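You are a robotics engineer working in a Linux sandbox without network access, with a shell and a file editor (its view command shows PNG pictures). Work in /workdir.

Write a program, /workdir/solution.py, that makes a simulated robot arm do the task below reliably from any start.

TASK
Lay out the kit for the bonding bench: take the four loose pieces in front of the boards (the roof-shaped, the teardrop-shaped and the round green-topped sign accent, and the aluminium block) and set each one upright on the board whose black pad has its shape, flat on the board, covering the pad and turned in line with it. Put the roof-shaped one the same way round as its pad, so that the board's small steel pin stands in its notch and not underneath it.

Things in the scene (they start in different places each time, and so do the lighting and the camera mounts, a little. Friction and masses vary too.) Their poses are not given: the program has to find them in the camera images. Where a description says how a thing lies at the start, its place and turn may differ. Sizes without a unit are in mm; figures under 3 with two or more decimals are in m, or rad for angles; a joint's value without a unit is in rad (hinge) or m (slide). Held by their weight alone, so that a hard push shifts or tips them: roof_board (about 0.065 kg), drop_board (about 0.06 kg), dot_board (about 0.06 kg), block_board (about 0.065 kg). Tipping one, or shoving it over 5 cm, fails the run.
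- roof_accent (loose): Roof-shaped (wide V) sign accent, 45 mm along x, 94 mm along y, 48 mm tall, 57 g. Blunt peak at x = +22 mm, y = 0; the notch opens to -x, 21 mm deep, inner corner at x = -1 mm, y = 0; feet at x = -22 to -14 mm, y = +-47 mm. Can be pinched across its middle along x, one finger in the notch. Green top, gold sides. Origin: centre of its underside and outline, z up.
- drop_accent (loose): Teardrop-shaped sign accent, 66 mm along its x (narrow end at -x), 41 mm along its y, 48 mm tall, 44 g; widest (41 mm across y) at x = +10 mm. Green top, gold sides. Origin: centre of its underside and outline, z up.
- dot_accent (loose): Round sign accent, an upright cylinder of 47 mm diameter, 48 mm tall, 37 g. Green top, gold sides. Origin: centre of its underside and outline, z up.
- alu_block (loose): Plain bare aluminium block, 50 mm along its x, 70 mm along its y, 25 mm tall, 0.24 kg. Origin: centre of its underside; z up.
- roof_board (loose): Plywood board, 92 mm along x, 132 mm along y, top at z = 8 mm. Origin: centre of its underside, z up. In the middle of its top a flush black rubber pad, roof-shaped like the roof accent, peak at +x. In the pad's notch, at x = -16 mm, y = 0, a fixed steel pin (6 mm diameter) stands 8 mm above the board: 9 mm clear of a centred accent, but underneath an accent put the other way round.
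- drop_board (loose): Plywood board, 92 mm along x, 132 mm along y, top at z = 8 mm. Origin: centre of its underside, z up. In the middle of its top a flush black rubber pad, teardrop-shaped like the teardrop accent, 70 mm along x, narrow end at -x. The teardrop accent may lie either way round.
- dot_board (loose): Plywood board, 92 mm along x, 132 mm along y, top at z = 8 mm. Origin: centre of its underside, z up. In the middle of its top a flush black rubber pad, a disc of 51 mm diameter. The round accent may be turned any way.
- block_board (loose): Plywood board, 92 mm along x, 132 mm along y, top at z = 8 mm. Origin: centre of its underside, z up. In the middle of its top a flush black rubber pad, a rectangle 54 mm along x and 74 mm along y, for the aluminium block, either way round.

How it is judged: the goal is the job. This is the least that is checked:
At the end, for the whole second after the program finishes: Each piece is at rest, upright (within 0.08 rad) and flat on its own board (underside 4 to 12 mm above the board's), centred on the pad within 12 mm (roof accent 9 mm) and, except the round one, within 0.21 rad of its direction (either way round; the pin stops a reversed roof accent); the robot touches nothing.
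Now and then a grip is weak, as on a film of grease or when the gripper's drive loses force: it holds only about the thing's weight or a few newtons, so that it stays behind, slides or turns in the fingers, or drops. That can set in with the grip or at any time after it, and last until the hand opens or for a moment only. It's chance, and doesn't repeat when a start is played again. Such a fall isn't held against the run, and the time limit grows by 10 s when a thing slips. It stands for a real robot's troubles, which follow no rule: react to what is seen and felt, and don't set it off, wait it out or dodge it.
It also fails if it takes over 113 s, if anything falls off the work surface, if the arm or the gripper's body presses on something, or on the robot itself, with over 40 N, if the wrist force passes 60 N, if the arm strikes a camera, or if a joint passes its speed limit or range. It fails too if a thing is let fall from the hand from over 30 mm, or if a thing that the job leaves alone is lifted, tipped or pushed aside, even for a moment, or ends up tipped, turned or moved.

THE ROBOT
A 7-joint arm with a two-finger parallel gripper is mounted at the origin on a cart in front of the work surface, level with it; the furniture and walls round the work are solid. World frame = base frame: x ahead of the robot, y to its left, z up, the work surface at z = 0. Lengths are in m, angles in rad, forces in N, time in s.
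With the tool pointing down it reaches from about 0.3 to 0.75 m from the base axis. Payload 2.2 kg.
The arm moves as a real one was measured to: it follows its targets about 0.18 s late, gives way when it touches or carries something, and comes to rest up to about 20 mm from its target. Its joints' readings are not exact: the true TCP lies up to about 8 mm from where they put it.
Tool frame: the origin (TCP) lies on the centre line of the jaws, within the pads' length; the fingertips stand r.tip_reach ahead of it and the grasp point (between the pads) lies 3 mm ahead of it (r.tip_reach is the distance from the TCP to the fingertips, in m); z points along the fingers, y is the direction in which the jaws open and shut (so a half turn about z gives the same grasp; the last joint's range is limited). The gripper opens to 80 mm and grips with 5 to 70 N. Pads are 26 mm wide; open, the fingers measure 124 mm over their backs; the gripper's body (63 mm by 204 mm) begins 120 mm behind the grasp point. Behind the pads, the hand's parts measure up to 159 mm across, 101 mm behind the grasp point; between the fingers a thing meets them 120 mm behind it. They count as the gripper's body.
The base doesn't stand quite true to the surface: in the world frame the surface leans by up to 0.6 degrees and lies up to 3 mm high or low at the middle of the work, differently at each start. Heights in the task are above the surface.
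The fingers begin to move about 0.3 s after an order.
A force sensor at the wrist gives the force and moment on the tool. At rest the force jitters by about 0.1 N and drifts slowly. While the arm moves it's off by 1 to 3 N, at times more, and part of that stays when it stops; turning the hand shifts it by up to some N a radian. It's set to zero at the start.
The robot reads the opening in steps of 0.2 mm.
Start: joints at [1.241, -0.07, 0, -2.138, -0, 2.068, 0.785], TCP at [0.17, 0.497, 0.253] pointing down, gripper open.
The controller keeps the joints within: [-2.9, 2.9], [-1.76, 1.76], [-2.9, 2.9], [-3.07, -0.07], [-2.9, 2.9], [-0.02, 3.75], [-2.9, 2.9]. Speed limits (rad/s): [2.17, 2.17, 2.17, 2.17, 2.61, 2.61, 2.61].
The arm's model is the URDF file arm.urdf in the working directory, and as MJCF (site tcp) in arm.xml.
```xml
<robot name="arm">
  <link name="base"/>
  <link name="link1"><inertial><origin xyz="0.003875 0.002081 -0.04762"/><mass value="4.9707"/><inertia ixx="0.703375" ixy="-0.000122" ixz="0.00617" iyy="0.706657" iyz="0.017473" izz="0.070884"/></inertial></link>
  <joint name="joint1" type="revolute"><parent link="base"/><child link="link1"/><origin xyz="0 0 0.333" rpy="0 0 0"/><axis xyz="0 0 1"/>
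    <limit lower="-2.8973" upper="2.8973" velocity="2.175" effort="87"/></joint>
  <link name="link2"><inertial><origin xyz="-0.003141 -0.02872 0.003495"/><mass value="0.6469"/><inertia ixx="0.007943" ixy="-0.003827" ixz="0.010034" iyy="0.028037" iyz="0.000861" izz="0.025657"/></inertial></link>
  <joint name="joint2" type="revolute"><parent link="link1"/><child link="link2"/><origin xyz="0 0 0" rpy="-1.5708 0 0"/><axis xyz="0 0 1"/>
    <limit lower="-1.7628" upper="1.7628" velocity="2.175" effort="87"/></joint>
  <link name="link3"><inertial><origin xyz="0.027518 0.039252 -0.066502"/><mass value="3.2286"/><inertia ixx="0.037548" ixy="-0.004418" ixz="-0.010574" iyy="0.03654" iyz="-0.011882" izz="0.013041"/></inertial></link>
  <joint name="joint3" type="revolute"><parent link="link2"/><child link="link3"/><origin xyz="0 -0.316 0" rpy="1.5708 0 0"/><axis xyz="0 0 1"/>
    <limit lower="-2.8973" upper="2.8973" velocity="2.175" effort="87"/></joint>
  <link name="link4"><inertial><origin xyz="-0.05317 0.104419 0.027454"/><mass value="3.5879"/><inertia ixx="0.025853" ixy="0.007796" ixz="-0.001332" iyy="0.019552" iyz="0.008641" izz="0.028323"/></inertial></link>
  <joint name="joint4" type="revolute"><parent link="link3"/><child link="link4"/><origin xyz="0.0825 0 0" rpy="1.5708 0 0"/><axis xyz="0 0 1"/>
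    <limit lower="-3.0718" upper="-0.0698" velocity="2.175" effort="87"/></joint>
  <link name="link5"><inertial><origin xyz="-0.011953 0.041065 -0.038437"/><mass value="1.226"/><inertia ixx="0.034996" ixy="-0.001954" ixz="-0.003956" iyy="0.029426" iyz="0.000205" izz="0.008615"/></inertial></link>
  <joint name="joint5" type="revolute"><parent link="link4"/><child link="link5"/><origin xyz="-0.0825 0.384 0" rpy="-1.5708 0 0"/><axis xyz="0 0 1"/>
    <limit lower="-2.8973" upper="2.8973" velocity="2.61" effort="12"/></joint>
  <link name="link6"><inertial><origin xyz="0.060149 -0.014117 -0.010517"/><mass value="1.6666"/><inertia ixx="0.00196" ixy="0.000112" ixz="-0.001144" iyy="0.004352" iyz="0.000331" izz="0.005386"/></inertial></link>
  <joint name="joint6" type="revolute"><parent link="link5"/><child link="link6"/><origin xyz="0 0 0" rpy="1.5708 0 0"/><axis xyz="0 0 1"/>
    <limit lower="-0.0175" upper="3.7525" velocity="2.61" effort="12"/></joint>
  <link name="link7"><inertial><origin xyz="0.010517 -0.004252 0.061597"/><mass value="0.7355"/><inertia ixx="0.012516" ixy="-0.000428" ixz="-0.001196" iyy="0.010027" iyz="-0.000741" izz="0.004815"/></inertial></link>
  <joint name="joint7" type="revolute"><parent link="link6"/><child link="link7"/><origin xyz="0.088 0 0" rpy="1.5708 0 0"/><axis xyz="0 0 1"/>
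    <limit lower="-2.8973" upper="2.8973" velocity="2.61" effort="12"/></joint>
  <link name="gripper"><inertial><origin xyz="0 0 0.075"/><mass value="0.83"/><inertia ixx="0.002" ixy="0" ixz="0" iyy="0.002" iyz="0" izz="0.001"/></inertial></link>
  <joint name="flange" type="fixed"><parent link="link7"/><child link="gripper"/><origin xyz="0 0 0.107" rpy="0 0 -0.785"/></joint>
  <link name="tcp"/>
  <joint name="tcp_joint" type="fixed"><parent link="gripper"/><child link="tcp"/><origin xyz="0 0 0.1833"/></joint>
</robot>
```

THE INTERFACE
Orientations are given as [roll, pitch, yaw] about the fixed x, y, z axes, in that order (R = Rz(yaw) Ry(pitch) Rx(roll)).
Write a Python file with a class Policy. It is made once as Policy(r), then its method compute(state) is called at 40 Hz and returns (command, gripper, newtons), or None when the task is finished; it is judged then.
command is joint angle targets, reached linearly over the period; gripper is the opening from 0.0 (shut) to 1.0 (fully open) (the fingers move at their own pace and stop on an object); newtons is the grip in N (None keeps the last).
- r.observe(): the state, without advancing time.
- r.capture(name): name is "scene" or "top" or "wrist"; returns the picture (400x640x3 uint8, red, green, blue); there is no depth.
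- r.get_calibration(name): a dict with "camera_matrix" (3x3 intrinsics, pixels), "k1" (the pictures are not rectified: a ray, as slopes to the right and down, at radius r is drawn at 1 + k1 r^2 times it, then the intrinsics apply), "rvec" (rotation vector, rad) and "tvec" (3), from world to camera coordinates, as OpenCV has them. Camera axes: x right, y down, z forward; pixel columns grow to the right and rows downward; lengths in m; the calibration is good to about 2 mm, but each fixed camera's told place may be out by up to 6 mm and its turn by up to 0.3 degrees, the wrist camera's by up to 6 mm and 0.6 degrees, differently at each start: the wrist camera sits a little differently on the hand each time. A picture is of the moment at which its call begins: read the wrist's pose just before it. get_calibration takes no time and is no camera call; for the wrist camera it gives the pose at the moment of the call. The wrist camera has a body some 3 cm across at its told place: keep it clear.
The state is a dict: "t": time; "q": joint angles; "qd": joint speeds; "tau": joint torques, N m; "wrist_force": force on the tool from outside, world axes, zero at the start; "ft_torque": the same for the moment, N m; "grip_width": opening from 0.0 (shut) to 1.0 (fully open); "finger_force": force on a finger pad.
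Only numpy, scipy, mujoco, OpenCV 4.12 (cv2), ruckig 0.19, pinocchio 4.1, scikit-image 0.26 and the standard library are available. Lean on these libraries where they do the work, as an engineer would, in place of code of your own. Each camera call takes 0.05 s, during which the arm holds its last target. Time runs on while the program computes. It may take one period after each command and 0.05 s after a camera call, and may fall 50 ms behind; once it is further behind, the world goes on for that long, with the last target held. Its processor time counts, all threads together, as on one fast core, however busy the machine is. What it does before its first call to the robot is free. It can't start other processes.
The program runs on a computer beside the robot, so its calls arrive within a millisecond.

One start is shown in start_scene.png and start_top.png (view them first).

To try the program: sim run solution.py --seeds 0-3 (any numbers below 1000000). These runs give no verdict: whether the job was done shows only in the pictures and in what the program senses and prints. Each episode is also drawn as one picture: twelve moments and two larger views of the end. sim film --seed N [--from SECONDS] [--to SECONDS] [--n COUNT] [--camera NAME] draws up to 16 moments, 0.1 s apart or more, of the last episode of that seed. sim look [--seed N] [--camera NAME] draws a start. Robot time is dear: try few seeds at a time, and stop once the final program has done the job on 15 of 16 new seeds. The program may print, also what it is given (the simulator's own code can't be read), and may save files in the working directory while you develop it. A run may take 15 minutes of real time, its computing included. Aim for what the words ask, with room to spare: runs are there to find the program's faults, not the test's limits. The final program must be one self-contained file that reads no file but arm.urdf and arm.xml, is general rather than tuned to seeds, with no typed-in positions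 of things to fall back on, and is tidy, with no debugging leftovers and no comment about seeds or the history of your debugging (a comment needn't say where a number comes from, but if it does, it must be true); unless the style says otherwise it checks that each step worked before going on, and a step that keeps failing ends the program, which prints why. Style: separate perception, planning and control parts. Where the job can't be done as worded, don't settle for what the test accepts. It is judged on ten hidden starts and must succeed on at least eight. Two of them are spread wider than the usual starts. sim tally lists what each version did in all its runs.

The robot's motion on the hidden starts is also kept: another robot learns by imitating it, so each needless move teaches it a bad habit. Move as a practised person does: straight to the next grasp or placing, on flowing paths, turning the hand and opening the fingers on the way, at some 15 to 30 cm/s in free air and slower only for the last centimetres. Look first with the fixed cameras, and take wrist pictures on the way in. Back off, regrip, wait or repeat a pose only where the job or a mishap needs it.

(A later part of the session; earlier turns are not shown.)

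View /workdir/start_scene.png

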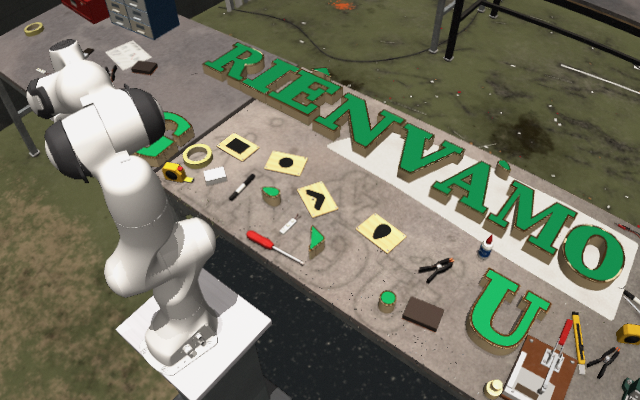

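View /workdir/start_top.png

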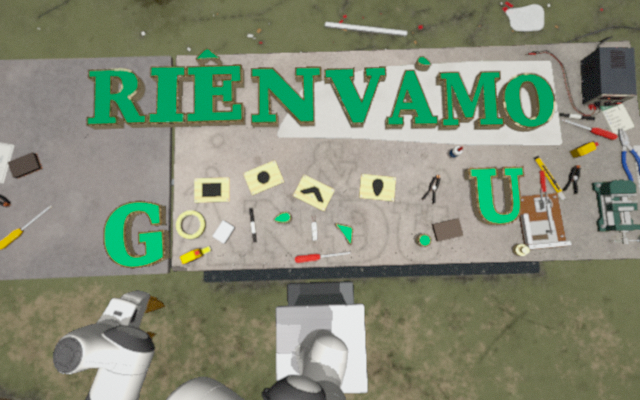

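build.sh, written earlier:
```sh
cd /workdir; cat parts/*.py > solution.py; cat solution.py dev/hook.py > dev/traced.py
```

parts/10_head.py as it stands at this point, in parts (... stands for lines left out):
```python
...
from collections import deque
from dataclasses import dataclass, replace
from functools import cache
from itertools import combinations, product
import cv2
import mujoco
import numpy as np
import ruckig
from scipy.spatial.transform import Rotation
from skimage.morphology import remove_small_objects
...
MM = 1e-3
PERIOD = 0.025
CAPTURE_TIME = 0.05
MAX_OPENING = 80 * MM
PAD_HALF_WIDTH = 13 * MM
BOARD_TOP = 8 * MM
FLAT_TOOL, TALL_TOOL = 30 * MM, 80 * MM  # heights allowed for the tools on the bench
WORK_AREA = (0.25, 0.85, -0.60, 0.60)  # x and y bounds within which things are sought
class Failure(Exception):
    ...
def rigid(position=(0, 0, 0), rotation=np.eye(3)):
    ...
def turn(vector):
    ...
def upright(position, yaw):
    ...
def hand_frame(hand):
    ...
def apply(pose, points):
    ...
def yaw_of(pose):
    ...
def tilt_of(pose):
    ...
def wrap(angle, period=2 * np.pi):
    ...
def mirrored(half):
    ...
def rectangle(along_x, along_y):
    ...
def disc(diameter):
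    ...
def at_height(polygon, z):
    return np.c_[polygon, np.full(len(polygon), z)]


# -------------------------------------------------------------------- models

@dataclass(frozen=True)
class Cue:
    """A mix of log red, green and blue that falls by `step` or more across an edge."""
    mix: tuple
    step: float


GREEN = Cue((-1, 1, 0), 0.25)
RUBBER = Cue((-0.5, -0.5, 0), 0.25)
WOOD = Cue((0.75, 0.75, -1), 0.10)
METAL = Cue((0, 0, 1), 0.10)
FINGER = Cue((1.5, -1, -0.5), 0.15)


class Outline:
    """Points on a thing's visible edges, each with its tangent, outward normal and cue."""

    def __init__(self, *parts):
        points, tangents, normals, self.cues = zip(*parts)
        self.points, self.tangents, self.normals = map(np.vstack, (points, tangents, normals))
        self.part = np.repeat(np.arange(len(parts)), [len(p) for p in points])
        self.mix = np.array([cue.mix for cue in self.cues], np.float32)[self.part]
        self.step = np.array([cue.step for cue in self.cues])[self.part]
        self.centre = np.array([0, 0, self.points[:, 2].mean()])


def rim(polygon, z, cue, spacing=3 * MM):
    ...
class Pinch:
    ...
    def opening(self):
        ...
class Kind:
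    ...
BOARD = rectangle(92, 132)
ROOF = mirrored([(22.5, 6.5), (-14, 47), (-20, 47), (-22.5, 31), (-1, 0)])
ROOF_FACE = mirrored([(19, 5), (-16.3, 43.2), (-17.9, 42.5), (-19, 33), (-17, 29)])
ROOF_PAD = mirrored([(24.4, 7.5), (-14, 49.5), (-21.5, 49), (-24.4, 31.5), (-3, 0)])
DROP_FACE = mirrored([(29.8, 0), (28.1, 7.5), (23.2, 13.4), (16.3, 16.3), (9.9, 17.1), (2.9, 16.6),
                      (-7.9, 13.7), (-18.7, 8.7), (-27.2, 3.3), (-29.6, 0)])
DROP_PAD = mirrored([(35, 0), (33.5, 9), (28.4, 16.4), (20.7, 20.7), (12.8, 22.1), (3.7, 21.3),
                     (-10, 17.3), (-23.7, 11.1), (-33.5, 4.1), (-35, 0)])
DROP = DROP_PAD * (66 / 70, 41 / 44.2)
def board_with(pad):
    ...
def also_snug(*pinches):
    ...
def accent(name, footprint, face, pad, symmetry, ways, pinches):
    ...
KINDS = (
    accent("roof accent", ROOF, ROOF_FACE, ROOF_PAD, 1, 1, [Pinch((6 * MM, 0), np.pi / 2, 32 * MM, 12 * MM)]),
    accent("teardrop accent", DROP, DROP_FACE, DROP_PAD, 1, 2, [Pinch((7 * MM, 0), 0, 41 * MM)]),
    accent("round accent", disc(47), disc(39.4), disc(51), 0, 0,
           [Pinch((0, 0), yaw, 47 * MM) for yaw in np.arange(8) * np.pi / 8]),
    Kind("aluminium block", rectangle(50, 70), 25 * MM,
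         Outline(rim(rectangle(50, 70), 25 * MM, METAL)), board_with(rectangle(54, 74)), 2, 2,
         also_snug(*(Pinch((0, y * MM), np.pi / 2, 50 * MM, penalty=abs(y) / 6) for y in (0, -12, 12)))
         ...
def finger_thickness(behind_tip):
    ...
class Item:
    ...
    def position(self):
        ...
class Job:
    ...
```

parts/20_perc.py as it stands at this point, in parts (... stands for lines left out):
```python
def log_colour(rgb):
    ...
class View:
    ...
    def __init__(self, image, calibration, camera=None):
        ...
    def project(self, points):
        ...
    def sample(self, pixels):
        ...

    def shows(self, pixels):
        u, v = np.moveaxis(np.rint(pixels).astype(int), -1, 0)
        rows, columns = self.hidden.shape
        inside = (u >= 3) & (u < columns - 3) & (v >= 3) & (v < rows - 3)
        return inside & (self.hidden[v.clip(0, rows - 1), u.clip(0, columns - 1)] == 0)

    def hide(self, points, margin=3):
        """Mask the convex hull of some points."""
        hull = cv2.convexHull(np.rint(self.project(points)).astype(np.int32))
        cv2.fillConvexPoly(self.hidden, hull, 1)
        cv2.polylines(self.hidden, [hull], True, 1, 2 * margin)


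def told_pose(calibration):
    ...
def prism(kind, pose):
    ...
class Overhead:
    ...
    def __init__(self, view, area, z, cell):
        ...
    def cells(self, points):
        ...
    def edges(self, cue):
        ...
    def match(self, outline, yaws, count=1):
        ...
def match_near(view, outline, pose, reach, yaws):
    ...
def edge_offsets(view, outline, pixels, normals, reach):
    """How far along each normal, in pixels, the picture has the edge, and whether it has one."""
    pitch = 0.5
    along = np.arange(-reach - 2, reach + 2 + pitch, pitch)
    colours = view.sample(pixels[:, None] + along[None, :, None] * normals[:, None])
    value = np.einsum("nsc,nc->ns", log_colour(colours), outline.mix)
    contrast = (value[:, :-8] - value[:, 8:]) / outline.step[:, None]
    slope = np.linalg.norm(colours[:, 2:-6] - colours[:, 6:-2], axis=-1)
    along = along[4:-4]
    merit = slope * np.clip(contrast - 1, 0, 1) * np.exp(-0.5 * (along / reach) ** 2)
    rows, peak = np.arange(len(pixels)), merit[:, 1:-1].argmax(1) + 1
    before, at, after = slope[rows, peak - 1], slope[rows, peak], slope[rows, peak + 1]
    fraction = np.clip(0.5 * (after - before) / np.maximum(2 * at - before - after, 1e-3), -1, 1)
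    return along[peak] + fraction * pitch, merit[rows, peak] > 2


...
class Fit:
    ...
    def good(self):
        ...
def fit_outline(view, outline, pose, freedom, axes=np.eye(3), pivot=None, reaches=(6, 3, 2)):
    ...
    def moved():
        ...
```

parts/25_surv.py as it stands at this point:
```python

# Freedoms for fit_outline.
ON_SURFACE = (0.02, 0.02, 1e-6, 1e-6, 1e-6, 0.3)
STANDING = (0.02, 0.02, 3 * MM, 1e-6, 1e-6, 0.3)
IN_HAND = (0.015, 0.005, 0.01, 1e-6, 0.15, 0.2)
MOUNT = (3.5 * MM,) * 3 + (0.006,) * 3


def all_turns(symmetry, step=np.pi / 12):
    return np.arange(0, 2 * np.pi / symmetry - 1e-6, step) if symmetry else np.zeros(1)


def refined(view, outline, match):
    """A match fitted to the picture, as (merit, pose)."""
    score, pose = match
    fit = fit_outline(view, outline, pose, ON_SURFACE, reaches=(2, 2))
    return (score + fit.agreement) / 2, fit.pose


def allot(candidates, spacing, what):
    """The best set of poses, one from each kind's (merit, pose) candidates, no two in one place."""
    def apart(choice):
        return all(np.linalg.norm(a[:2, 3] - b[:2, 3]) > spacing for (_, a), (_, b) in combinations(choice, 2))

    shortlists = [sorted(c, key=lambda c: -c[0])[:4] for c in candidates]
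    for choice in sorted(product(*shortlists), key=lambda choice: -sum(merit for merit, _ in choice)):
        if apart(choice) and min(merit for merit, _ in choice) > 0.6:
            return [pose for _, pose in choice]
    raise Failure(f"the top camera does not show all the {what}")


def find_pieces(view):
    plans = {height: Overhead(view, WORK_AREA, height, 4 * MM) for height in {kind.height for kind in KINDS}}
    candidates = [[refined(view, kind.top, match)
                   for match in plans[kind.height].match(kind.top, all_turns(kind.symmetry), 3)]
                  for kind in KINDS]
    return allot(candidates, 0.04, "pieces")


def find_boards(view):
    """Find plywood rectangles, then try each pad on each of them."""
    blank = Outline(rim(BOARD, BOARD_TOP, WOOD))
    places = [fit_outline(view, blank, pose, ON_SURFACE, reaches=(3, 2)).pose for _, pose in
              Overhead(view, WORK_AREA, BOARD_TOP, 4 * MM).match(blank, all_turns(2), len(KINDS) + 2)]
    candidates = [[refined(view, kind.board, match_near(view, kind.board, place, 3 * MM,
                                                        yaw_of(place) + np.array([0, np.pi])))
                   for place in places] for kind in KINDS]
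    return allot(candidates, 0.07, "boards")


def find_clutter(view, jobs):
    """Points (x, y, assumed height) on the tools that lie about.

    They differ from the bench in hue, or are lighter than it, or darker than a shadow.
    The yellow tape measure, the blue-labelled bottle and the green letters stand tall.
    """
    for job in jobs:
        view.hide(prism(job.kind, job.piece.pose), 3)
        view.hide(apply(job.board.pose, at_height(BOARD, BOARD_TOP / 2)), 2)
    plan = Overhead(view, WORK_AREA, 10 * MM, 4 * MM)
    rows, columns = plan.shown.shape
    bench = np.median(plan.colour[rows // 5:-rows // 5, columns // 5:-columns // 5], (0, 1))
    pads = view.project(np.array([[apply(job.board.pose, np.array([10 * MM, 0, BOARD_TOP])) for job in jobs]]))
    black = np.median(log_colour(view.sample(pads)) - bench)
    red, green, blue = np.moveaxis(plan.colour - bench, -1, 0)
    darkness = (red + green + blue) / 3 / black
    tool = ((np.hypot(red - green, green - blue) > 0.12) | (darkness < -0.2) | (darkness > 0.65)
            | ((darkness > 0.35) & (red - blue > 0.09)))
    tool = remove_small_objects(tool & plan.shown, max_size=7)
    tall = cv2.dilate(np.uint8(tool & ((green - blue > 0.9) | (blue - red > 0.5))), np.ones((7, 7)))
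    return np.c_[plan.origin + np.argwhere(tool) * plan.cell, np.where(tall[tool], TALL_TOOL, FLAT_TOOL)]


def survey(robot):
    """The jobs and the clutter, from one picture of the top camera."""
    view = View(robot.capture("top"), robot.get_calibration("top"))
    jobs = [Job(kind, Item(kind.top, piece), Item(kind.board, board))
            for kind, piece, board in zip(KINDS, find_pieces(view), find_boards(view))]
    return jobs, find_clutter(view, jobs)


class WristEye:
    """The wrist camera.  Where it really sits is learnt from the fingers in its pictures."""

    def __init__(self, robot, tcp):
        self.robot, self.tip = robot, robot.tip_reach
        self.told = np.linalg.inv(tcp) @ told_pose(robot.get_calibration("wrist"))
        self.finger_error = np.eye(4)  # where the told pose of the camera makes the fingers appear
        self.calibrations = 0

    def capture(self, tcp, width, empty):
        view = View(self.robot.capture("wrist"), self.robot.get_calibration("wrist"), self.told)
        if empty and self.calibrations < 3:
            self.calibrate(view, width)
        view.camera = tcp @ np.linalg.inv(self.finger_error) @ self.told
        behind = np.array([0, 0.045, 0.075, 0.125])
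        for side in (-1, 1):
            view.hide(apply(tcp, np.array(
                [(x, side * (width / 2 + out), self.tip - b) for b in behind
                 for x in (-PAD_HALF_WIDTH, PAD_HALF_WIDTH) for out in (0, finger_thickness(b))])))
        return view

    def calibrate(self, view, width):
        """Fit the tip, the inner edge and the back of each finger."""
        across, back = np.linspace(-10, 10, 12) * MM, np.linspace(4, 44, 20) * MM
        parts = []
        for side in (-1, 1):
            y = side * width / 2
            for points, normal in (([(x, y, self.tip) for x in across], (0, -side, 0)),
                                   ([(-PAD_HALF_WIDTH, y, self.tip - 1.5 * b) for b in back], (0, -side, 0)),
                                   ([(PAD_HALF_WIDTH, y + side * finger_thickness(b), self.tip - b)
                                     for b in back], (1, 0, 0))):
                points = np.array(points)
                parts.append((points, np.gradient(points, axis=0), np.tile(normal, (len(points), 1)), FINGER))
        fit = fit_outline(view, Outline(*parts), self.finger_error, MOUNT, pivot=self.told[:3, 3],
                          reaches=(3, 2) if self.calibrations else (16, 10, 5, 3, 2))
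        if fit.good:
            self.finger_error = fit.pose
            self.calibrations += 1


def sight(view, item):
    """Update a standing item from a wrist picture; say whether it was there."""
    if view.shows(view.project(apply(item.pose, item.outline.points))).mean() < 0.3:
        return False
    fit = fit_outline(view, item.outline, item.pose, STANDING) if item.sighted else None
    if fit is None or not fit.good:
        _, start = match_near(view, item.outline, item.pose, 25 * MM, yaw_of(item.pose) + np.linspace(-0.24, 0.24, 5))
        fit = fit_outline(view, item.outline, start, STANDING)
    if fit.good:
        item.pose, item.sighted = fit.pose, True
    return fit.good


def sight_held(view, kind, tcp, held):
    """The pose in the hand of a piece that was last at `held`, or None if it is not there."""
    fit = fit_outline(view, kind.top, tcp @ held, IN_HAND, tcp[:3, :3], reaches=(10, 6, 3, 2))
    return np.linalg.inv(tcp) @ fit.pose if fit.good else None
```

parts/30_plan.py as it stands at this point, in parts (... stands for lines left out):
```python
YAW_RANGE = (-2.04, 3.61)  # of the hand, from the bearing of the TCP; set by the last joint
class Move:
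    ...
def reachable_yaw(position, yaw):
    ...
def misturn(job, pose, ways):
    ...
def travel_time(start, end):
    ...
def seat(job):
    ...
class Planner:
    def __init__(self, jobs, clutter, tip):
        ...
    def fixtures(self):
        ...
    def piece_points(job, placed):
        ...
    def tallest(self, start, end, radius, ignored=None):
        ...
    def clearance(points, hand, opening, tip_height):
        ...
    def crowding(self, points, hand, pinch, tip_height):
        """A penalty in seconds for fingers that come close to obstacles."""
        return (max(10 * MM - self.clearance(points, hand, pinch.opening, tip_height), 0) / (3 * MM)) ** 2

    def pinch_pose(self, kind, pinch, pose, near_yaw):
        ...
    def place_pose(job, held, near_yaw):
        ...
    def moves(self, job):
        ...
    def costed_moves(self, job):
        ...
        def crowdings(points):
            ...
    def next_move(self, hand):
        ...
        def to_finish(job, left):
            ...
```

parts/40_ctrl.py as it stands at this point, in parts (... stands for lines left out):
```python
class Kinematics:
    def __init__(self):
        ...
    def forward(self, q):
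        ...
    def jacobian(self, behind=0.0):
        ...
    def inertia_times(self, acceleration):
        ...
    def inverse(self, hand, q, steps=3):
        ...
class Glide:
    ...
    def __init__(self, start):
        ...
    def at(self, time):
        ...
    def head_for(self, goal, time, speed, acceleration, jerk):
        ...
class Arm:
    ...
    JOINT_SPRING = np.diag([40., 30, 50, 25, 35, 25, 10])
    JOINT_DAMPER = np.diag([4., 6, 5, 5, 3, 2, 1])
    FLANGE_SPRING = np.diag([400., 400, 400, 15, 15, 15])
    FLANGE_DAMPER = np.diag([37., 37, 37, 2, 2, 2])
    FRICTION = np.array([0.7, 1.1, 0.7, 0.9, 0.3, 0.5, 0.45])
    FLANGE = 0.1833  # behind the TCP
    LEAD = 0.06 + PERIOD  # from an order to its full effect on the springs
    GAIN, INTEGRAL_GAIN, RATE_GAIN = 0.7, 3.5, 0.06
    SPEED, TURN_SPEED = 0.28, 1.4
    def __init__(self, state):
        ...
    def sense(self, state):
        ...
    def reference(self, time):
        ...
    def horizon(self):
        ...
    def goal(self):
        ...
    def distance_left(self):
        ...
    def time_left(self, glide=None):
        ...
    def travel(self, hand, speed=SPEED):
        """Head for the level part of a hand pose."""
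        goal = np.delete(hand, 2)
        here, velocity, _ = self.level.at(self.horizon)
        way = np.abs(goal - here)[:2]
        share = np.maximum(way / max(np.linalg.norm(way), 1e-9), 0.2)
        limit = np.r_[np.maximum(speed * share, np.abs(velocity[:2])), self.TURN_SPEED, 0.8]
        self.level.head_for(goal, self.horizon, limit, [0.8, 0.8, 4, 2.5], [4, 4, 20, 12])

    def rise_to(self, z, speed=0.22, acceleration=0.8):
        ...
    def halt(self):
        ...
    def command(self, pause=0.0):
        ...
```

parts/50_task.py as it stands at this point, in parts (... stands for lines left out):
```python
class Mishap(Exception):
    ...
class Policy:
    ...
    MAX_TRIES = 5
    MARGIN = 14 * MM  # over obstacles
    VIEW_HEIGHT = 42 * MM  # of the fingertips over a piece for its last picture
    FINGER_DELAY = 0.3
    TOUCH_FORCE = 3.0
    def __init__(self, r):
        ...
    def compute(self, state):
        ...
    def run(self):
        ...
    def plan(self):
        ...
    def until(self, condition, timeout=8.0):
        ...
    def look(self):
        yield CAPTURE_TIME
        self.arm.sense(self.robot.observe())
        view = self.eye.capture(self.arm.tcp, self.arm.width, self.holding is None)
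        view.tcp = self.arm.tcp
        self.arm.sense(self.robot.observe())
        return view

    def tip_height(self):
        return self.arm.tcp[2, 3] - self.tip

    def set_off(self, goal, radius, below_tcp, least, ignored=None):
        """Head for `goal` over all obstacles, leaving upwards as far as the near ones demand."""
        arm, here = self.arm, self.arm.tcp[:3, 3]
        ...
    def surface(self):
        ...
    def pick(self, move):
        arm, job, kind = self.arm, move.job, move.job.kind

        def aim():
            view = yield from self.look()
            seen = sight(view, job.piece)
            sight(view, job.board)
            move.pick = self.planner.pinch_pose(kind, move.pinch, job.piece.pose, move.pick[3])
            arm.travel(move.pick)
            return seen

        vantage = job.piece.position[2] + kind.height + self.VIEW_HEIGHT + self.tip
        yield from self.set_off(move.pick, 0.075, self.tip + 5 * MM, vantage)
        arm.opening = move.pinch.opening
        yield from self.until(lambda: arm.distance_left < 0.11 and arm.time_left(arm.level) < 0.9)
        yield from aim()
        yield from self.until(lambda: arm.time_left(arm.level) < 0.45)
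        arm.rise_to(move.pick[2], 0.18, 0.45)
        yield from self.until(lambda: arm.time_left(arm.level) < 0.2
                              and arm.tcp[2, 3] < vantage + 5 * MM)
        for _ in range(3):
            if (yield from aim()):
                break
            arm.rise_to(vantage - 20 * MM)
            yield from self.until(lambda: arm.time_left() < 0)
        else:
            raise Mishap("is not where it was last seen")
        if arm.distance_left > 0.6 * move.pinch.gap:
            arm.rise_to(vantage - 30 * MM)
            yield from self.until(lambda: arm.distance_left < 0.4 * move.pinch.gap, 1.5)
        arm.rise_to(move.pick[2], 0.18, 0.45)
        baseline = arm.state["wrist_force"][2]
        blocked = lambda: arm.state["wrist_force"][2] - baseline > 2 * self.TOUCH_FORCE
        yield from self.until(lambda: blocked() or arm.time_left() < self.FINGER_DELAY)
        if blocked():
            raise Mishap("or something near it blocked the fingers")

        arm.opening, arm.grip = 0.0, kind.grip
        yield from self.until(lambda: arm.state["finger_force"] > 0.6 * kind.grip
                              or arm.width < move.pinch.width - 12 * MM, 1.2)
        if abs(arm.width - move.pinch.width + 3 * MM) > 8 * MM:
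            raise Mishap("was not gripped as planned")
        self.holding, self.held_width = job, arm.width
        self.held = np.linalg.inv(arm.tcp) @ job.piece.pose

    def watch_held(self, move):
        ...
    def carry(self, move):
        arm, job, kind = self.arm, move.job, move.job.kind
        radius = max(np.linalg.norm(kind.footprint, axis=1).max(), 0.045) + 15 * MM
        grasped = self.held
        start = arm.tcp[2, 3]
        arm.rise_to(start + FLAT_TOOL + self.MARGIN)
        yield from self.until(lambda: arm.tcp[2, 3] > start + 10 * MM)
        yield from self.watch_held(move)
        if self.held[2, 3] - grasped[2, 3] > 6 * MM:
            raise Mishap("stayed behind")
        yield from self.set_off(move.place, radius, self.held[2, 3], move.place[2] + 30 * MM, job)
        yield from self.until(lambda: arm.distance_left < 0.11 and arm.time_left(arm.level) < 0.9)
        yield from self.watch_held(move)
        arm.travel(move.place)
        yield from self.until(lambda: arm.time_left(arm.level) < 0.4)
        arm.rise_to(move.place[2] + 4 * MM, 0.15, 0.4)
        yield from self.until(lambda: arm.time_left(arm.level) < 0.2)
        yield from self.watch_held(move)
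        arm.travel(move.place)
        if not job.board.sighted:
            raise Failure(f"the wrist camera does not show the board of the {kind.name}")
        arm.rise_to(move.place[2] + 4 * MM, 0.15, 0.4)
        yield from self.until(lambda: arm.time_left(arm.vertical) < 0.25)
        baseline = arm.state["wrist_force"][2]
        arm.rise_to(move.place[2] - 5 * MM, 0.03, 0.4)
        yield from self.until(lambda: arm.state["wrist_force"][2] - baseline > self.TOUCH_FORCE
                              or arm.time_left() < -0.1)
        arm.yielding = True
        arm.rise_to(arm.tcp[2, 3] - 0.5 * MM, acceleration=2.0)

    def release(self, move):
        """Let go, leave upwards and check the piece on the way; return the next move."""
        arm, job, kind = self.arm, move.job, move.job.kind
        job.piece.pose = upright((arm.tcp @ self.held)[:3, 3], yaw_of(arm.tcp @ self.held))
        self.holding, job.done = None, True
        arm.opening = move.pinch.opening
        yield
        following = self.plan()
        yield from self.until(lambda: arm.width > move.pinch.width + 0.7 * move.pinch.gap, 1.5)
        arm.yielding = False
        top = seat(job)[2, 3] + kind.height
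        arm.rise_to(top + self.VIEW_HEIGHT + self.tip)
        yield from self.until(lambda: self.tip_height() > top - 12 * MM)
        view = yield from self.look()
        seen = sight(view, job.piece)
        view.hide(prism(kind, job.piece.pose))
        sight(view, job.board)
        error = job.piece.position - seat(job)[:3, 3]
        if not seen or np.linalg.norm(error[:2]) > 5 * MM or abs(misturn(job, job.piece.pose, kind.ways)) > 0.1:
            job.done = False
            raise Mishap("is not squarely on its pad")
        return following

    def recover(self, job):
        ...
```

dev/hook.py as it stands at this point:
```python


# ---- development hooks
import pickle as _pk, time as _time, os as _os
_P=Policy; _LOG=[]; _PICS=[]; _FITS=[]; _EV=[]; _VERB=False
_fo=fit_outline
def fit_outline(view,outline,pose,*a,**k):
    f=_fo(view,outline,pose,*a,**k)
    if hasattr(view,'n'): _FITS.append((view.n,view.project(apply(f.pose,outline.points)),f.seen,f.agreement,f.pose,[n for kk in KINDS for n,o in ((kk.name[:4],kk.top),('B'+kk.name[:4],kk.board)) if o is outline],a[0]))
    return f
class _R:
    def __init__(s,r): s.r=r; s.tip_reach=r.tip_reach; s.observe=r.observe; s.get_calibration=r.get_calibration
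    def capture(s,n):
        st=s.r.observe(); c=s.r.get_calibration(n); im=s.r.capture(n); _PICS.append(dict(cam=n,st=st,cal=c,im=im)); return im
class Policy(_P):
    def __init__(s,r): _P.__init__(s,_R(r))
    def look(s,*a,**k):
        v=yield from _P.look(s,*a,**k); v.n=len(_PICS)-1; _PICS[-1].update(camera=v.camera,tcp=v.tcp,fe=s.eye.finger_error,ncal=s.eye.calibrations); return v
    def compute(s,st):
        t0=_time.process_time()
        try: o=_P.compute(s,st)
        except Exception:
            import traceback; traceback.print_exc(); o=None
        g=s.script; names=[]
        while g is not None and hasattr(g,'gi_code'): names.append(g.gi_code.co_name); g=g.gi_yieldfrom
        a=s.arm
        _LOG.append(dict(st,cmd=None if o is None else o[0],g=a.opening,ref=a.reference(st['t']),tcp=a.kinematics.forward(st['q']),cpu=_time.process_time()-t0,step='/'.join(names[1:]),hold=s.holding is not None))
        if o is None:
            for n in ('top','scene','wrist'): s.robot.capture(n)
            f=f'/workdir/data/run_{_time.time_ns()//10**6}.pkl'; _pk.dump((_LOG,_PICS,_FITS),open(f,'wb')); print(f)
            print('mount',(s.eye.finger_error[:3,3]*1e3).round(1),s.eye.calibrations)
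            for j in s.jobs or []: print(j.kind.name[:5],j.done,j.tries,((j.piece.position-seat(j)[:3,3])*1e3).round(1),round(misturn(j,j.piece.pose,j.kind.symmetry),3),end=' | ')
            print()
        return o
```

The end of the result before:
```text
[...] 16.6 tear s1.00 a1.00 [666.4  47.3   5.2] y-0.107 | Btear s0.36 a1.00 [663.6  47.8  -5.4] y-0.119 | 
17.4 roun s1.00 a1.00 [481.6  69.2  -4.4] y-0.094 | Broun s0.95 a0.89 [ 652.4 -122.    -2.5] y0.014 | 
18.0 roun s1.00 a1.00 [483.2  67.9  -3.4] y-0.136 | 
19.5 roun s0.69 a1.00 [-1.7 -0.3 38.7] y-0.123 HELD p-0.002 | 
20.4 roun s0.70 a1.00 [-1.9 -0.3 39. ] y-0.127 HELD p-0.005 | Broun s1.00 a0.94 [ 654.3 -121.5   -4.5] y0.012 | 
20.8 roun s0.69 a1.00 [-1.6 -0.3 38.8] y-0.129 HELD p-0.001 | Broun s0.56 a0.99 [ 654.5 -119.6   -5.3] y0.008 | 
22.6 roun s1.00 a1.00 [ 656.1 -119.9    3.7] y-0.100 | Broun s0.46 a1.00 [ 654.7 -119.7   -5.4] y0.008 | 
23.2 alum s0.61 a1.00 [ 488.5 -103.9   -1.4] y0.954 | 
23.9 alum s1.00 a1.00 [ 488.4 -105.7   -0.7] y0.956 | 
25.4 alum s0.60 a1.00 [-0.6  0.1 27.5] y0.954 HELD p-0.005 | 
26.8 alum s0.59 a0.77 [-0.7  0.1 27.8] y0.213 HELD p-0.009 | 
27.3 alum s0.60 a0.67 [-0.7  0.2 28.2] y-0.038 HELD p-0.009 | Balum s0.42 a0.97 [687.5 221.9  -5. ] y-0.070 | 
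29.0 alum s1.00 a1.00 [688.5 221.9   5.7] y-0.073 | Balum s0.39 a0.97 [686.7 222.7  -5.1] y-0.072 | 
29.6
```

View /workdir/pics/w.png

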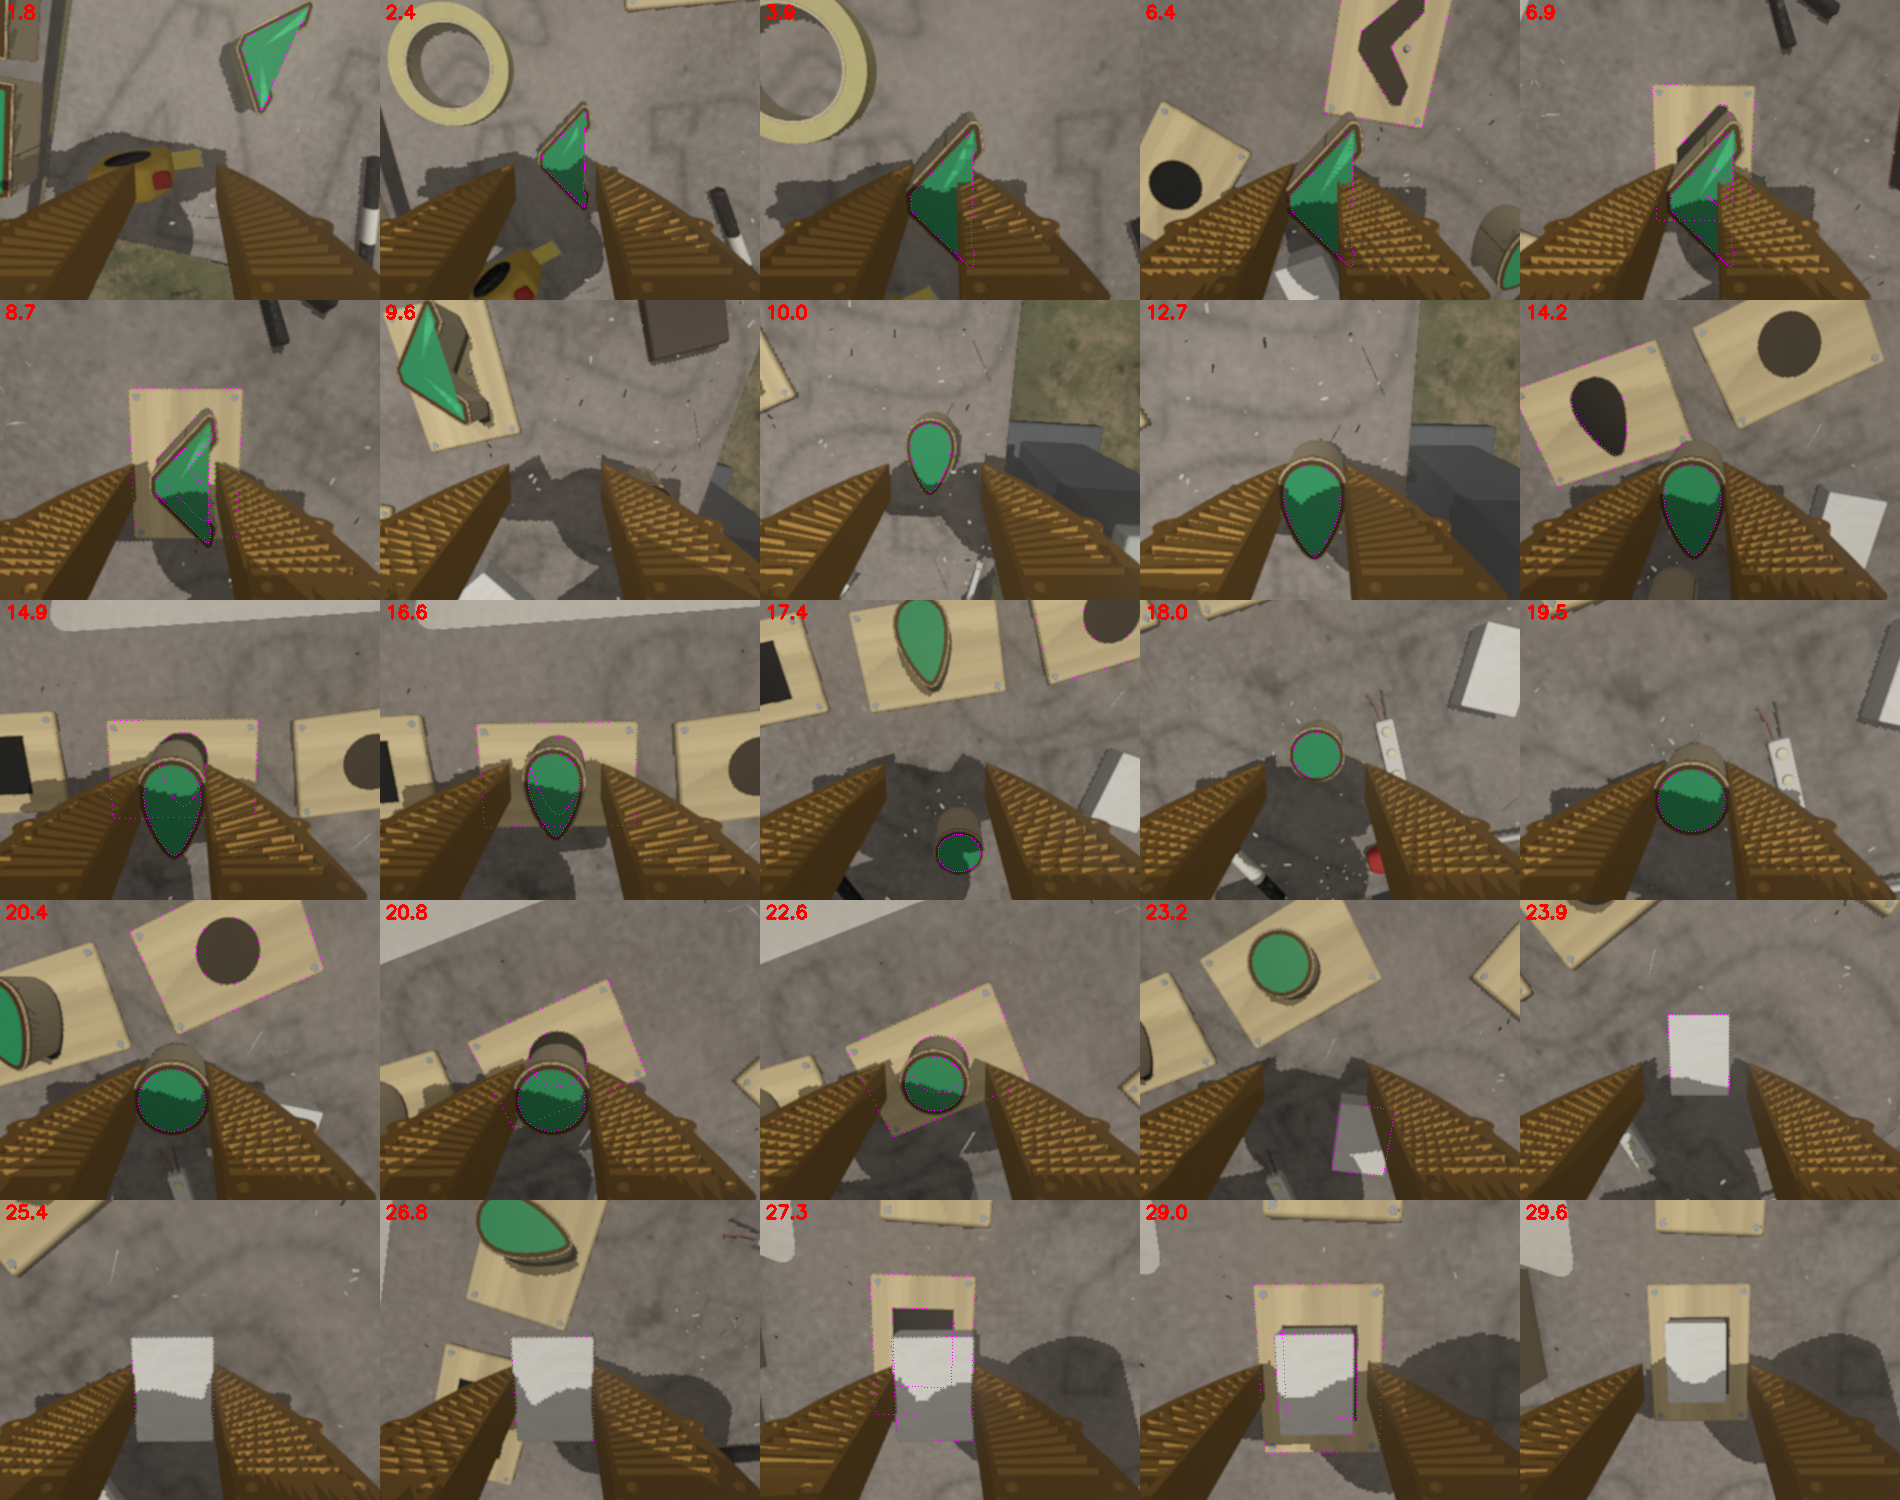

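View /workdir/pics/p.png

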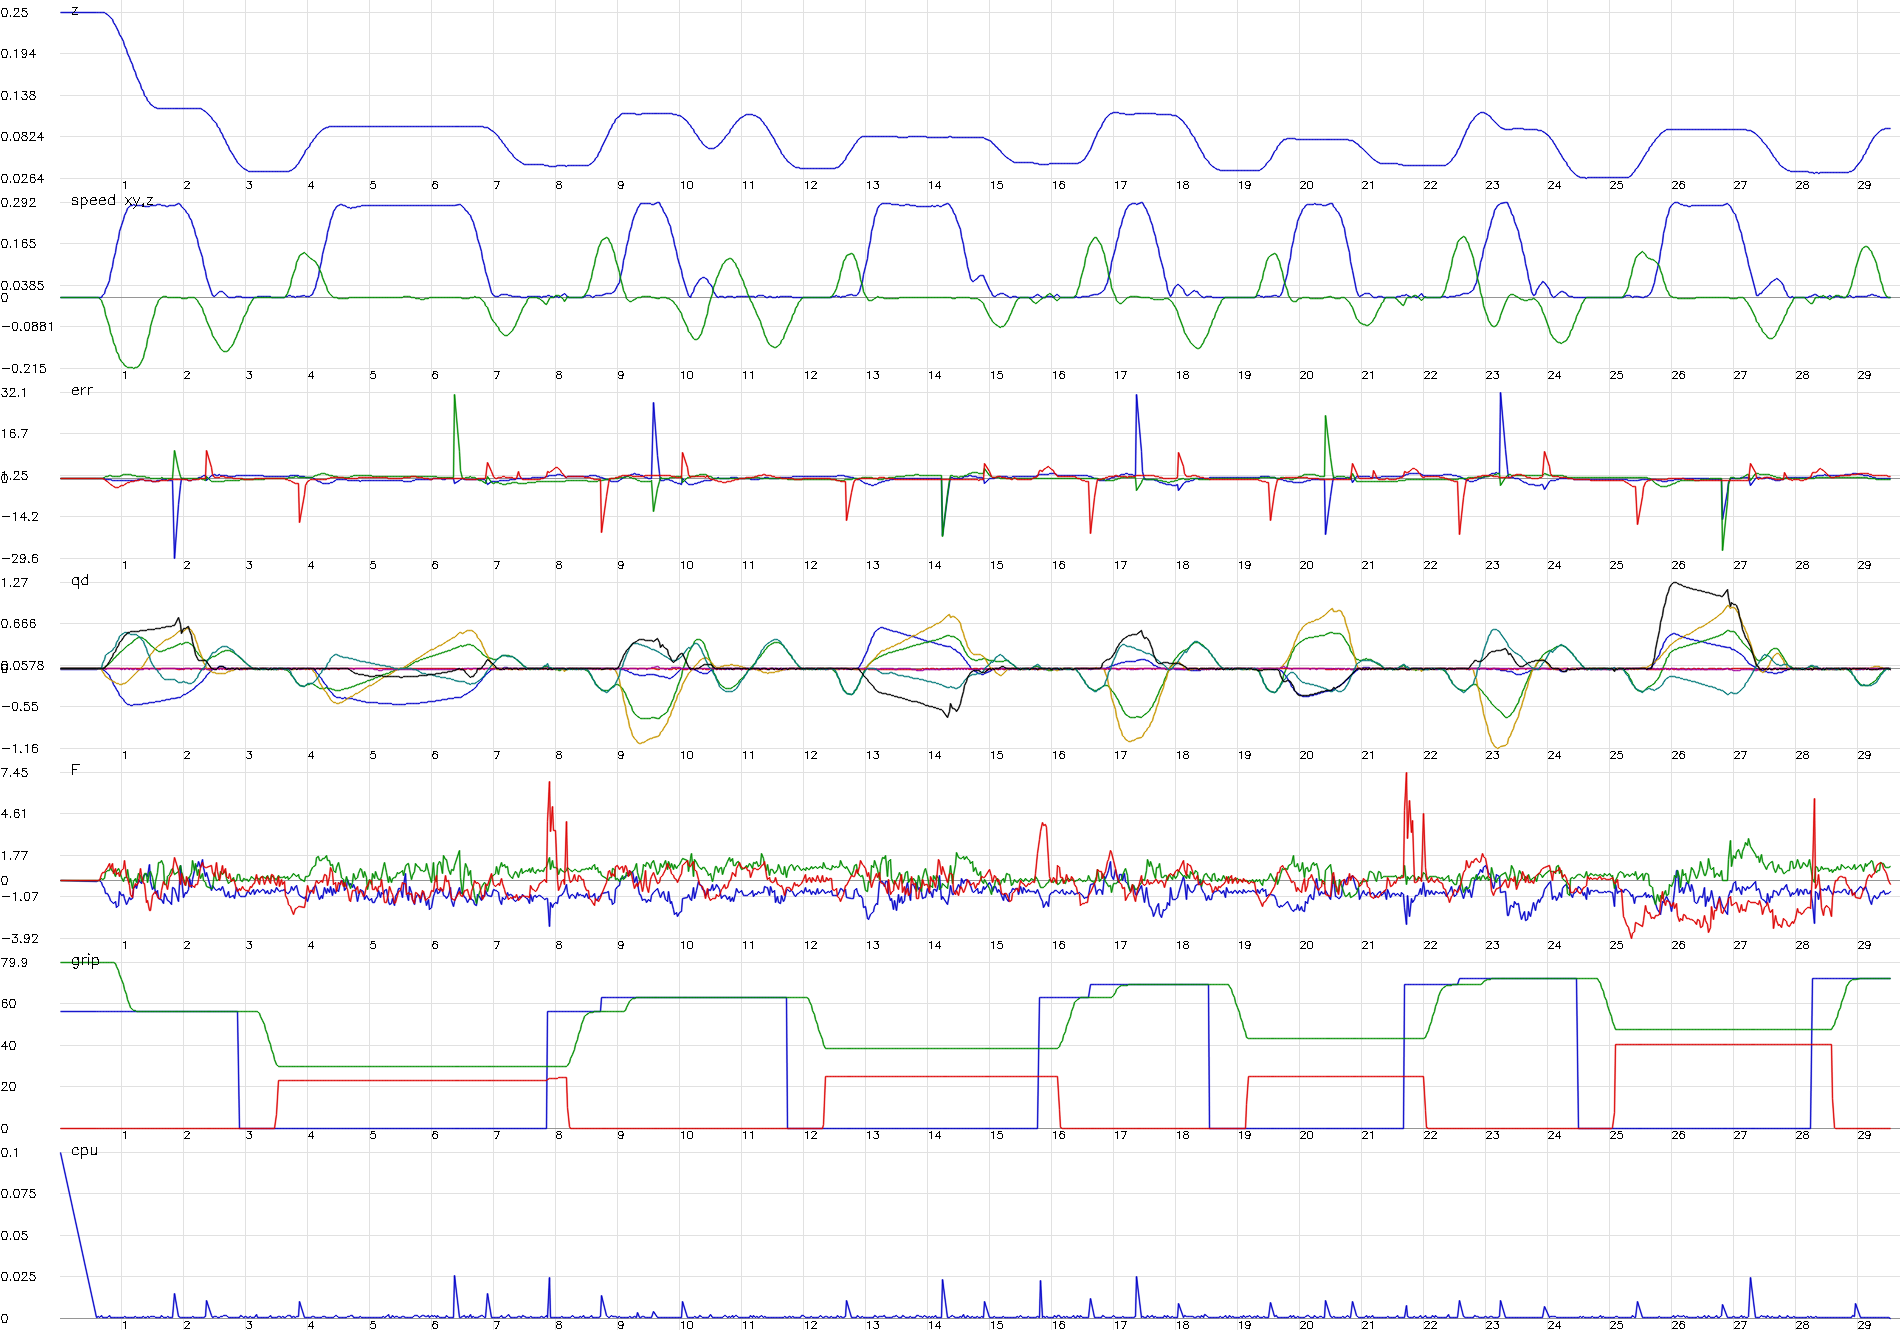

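```bash
cd /workdir; python3 - <<'E'
def sub(f,*pairs):
    s=open(f).read()
    for a,b in pairs:
        assert a in s,(f,a); s=s.replace(a,b)
    open(f,'w').write(s)
sub('parts/10_head.py',("    step: float\n\n","    step: float\n    either_way: bool = False  # a shadow can reverse the edge\n\n"),
("METAL = Cue((0, 0, 1), 0.10)","METAL = Cue((0, 0, 1), 0.10, True)"),
("        self.centre =","        self.either_way = np.array([cue.either_way for cue in self.cues])[self.part]\n        self.centre ="))
sub('parts/20_perc.py',("    slope = np.linalg","    contrast[outline.either_way] = np.abs(contrast[outline.either_way])\n    slope = np.linalg"))
sub('parts/25_surv.py',("        view.camera = tcp @ np.linalg.inv(self.finger_error) @ self.told\n",
'''        return self.mount(view, tcp, width)

    def would_see(self, item, tcp, width, screen=None):
        """The share of an item that a picture would show now, past the fingers and a held piece."""
        view = self.mount(View(BLANK, self.robot.get_calibration("wrist")), tcp, width)
        if screen is not None:
            view.hide(screen)
        return view.share_shown(item)

    def mount(self, view, tcp, width):
        """Put a view's camera where it really is, and mask the fingers."""
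        view.tcp, view.camera = tcp, tcp @ np.linalg.inv(self.finger_error) @ self.told
'''),
("view.shows(view.project(apply(item.pose, item.outline.points))).mean() < 0.3","view.share_shown(item) < 0.25"),
("class WristEye:","BLANK = np.zeros((400, 640, 1), np.uint8)\n\n\nclass WristEye:"))
sub('parts/20_perc.py',("    def hide(self","    def share_shown(self, item):\n        return self.shows(self.project(apply(item.pose, item.outline.points))).mean()\n\n    def hide(self"))
sub('parts/30_plan.py',('''        return (max(10 * MM - self.clearance(points, hand, pinch.opening, tip_height), 0) / (3 * MM)) ** 2''',
'''        room = self.clearance(points, hand, pinch.opening, tip_height)
        return (max(10 * MM - room, 0) / (3 * MM)) ** 2 + max(1 - room / (30 * MM), 0)'''))
sub('parts/40_ctrl.py',("        self.level.head_for(goal, self.horizon, limit, [0.8, 0.8, 4, 2.5], [4, 4, 20, 12])",
'''        acceleration, jerk = np.array([0.8, 0.8, 4, 2.5]), np.array([4, 4, 20, 12])
        if self.time_left(self.level) < 0.75 and np.linalg.norm(velocity[:2]) > 0.05:
            acceleration, jerk = 1.4 * acceleration, 1.6 * jerk  # a late change must not overshoot
        self.level.head_for(goal, self.horizon, limit, acceleration, jerk)'''))
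sub('parts/50_task.py',("        view.tcp = self.arm.tcp\n",""),
('''        yield from self.until(lambda: arm.distance_left < 0.11 and arm.time_left(arm.level) < 0.9)
        yield from aim()
''','''        yield from self.until_in_view(job.piece)
        yield from aim()
'''),
('''        yield from self.until(lambda: arm.distance_left < 0.11 and arm.time_left(arm.level) < 0.9)
        yield from self.watch_held(move)
''','''        yield from self.until_in_view(job.board)
        yield from self.watch_held(move)
'''),
('''    def tip_height(self):''','''    def until_in_view(self, item):
        """Travel on until the goal is near and the wrist camera has a fair view of the item."""
        arm = self.arm

        def ready():
            if arm.distance_left > 0.16 or arm.time_left(arm.level) > 1.1:
                return False
            screen = self.holding and prism(self.holding.kind, arm.tcp @ self.held)
            return (self.eye.would_see(item, arm.tcp, arm.width, screen) > (0.5 if self.holding else 0.75)
                    or arm.time_left(arm.level) < 0.45)

        yield from self.until(ready)

    def sight(self, view, item):
        """Update an item.  What its first sighting corrects holds for all that the top camera found."""
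        before, first = item.position.copy(), not any(other.sighted for other in self.items)
        seen = sight(view, item)
        if seen and first:
            shift = (item.position - before) * (1, 1, 0)
            self.planner.clutter += shift
            for other in self.items:
                if other is not item:
                    other.pose = rigid(shift) @ other.pose
        return seen

    @property
    def items(self):
        return [item for job in self.jobs for item in (job.piece, job.board)]

    def tip_height(self):'''),
("seen = sight(view, job.piece)\n            sight(view, job.board)","seen = self.sight(view, job.piece)\n            self.sight(view, job.board)"),
("arm.time_left() < self.FINGER_DELAY)","arm.time_left() < self.FINGER_DELAY + 0.1)"),
("arm.width > move.pinch.width + 0.7 * move.pinch.gap","arm.width > move.pinch.width + 3 * MM"))
sub('dev/hook.py',("ref=a.reference(st['t'])","ref=_ref"),("        t0=_time.process_time()\n","        t0=_time.process_time(); _ref=s.arm.reference(st['t'])\n"))
E
sh dev/build.sh; sim run dev/traced.py --seeds 2-7
```

```text
seed 2: ran (27.28 s, 0.53 s of it while the program computed)
  peaks (forces smoothed over 0.04 s; joint_speed as a share of its limit): {'wrist_N': 7.58, 'joint_speed': 0.73}
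  printed:
    /workdir/data/run_1799223709553.pkl
    mount [-3.   1.2 -0.5] 3
    roof  True 1 [ 2.5 -1.4  0.9] 0.012 | teard True 1 [-0.5 -0.1  3.7] 0.006 | round True 1 [0.2 0.9 0.9] 0.0 | alumi True 1 [ 1.2 -0.3  0.9] 0.001 | 
seed 3: ran (27.9 s, 0.57 s of it while the program computed)
  peaks (forces smoothed over 0.04 s; joint_speed as a share of its limit): {'wrist_N': 6.0, 'joint_speed': 0.75}
  printed:
    /workdir/data/run_1799223696908.pkl
    mount [ 1.3  0.2 -3.5] 3
    roof  True 1 [0.3 0.4 1.2] -0.002 | teard True 1 [-0.3  1.   3.2] -0.013 | round True 1 [1.2 0.9 1.5] 0.0 | alumi True 1 [ 0.6 -2.7  2.8] 0.007 | 
seed 4: ran (28.85 s, 0.57 s of it while the program computed)
  peaks (forces smoothed over 0.04 s; joint_speed as a share of its limit): {'wrist_N': 4.04, 'joint_speed': 0.66}
  printed:
    /workdir/data/run_1799223711742.pkl
    mount [2.7 0.2 2.4] 3
    roof  True 1 [ 2.1 -0.8  1.1] 0.024 | teard True 1 [ 1.6 -0.5  3.1] 0.016 | round True 1 [ 0.3 -0.2  0.6] 0.0 | alumi True 1 [0.8 0.2 2. ] -0.008 | 
seed 5: ran (36.09 s, 0.54 s of it while the program computed)
  peaks (forces smoothed over 0.04 s; joint_speed as a share of its limit): {'wrist_N': 4.26, 'joint_speed': 0.73}
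  printed:
    25.3 s: the roof accent is not squarely on its pad.
    /workdir/data/run_1799223714092.pkl
    mount [5.7 1.7 0.1] 3
    roof  True 2 [0.6 0.  2. ] 0.014 | teard True 1 [ 1.6 -2.2  3.3] -0.007 | round True 1 [ 0.9 -0.8  1.9] 0.0 | alumi True 1 [1.8 0.5 2.3] -0.002 | 
seed 6: ran (26.21 s, 0.53 s of it while the program computed)
  peaks (forces smoothed over 0.04 s; joint_speed as a share of its limit): {'wrist_N': 4.92, 'joint_speed': 0.59}
  printed:
    /workdir/data/run_1799223743492.pkl
    mount [ 0.9  1.9 -6.1] 3
    roof  True 1 [2.4 0.8 2.6] 0.009 | teard True 1 [ 2.7 -1.2  4.5] -0.005 | round True 1 [0.8 0.6 2.9] 0.0 | alumi True 1 [ 0.5 -0.5  1.9] -0.008 | 
seed 7: ran (34.87 s, 0.52 s of it while the program computed)
  peaks (forces smoothed over 0.04 s; joint_speed as a share of its limit): {'wrist_N': 4.54, 'joint_speed': 0.62}
  printed:
    15.5 s: the round accent stayed behind.
    20.0 s: the round accent stayed behind.
    24.5 s: the round accent stayed behind.
    29.0 s: the round accent stayed behind.
    33.4 s: the round accent stayed behind.
    Giving up: the round accent is not on its pad after 5 tries.
    /workdir/data/run_1799223763920.pkl
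    mount [ 0.8 -1.3 -1.4] 3
    roof  False 0 [-137.8 -191.3   -8. ] -0.317 | teard True 1 [ 2.  -0.3  2.3] -0.0 | round False 5 [-246.6   19.4    3.5] 0.0 | alumi True 1 [1.1 3.1 3. ] 0.022 | 
seed 2 drawn, picture: /workdir/pics/film_10_2.png
seed 3 drawn, picture: /workdir/pics/film_10_3.png
seed 4 drawn, picture: /workdir/pics/film_10_4.png
seed 5 drawn, picture: /workdir/pics/film_10_5.png
seed 6 drawn, picture: /workdir/pics/film_10_6.png
seed 7 drawn, picture: /workdir/pics/film_10_7.png
6 run
```

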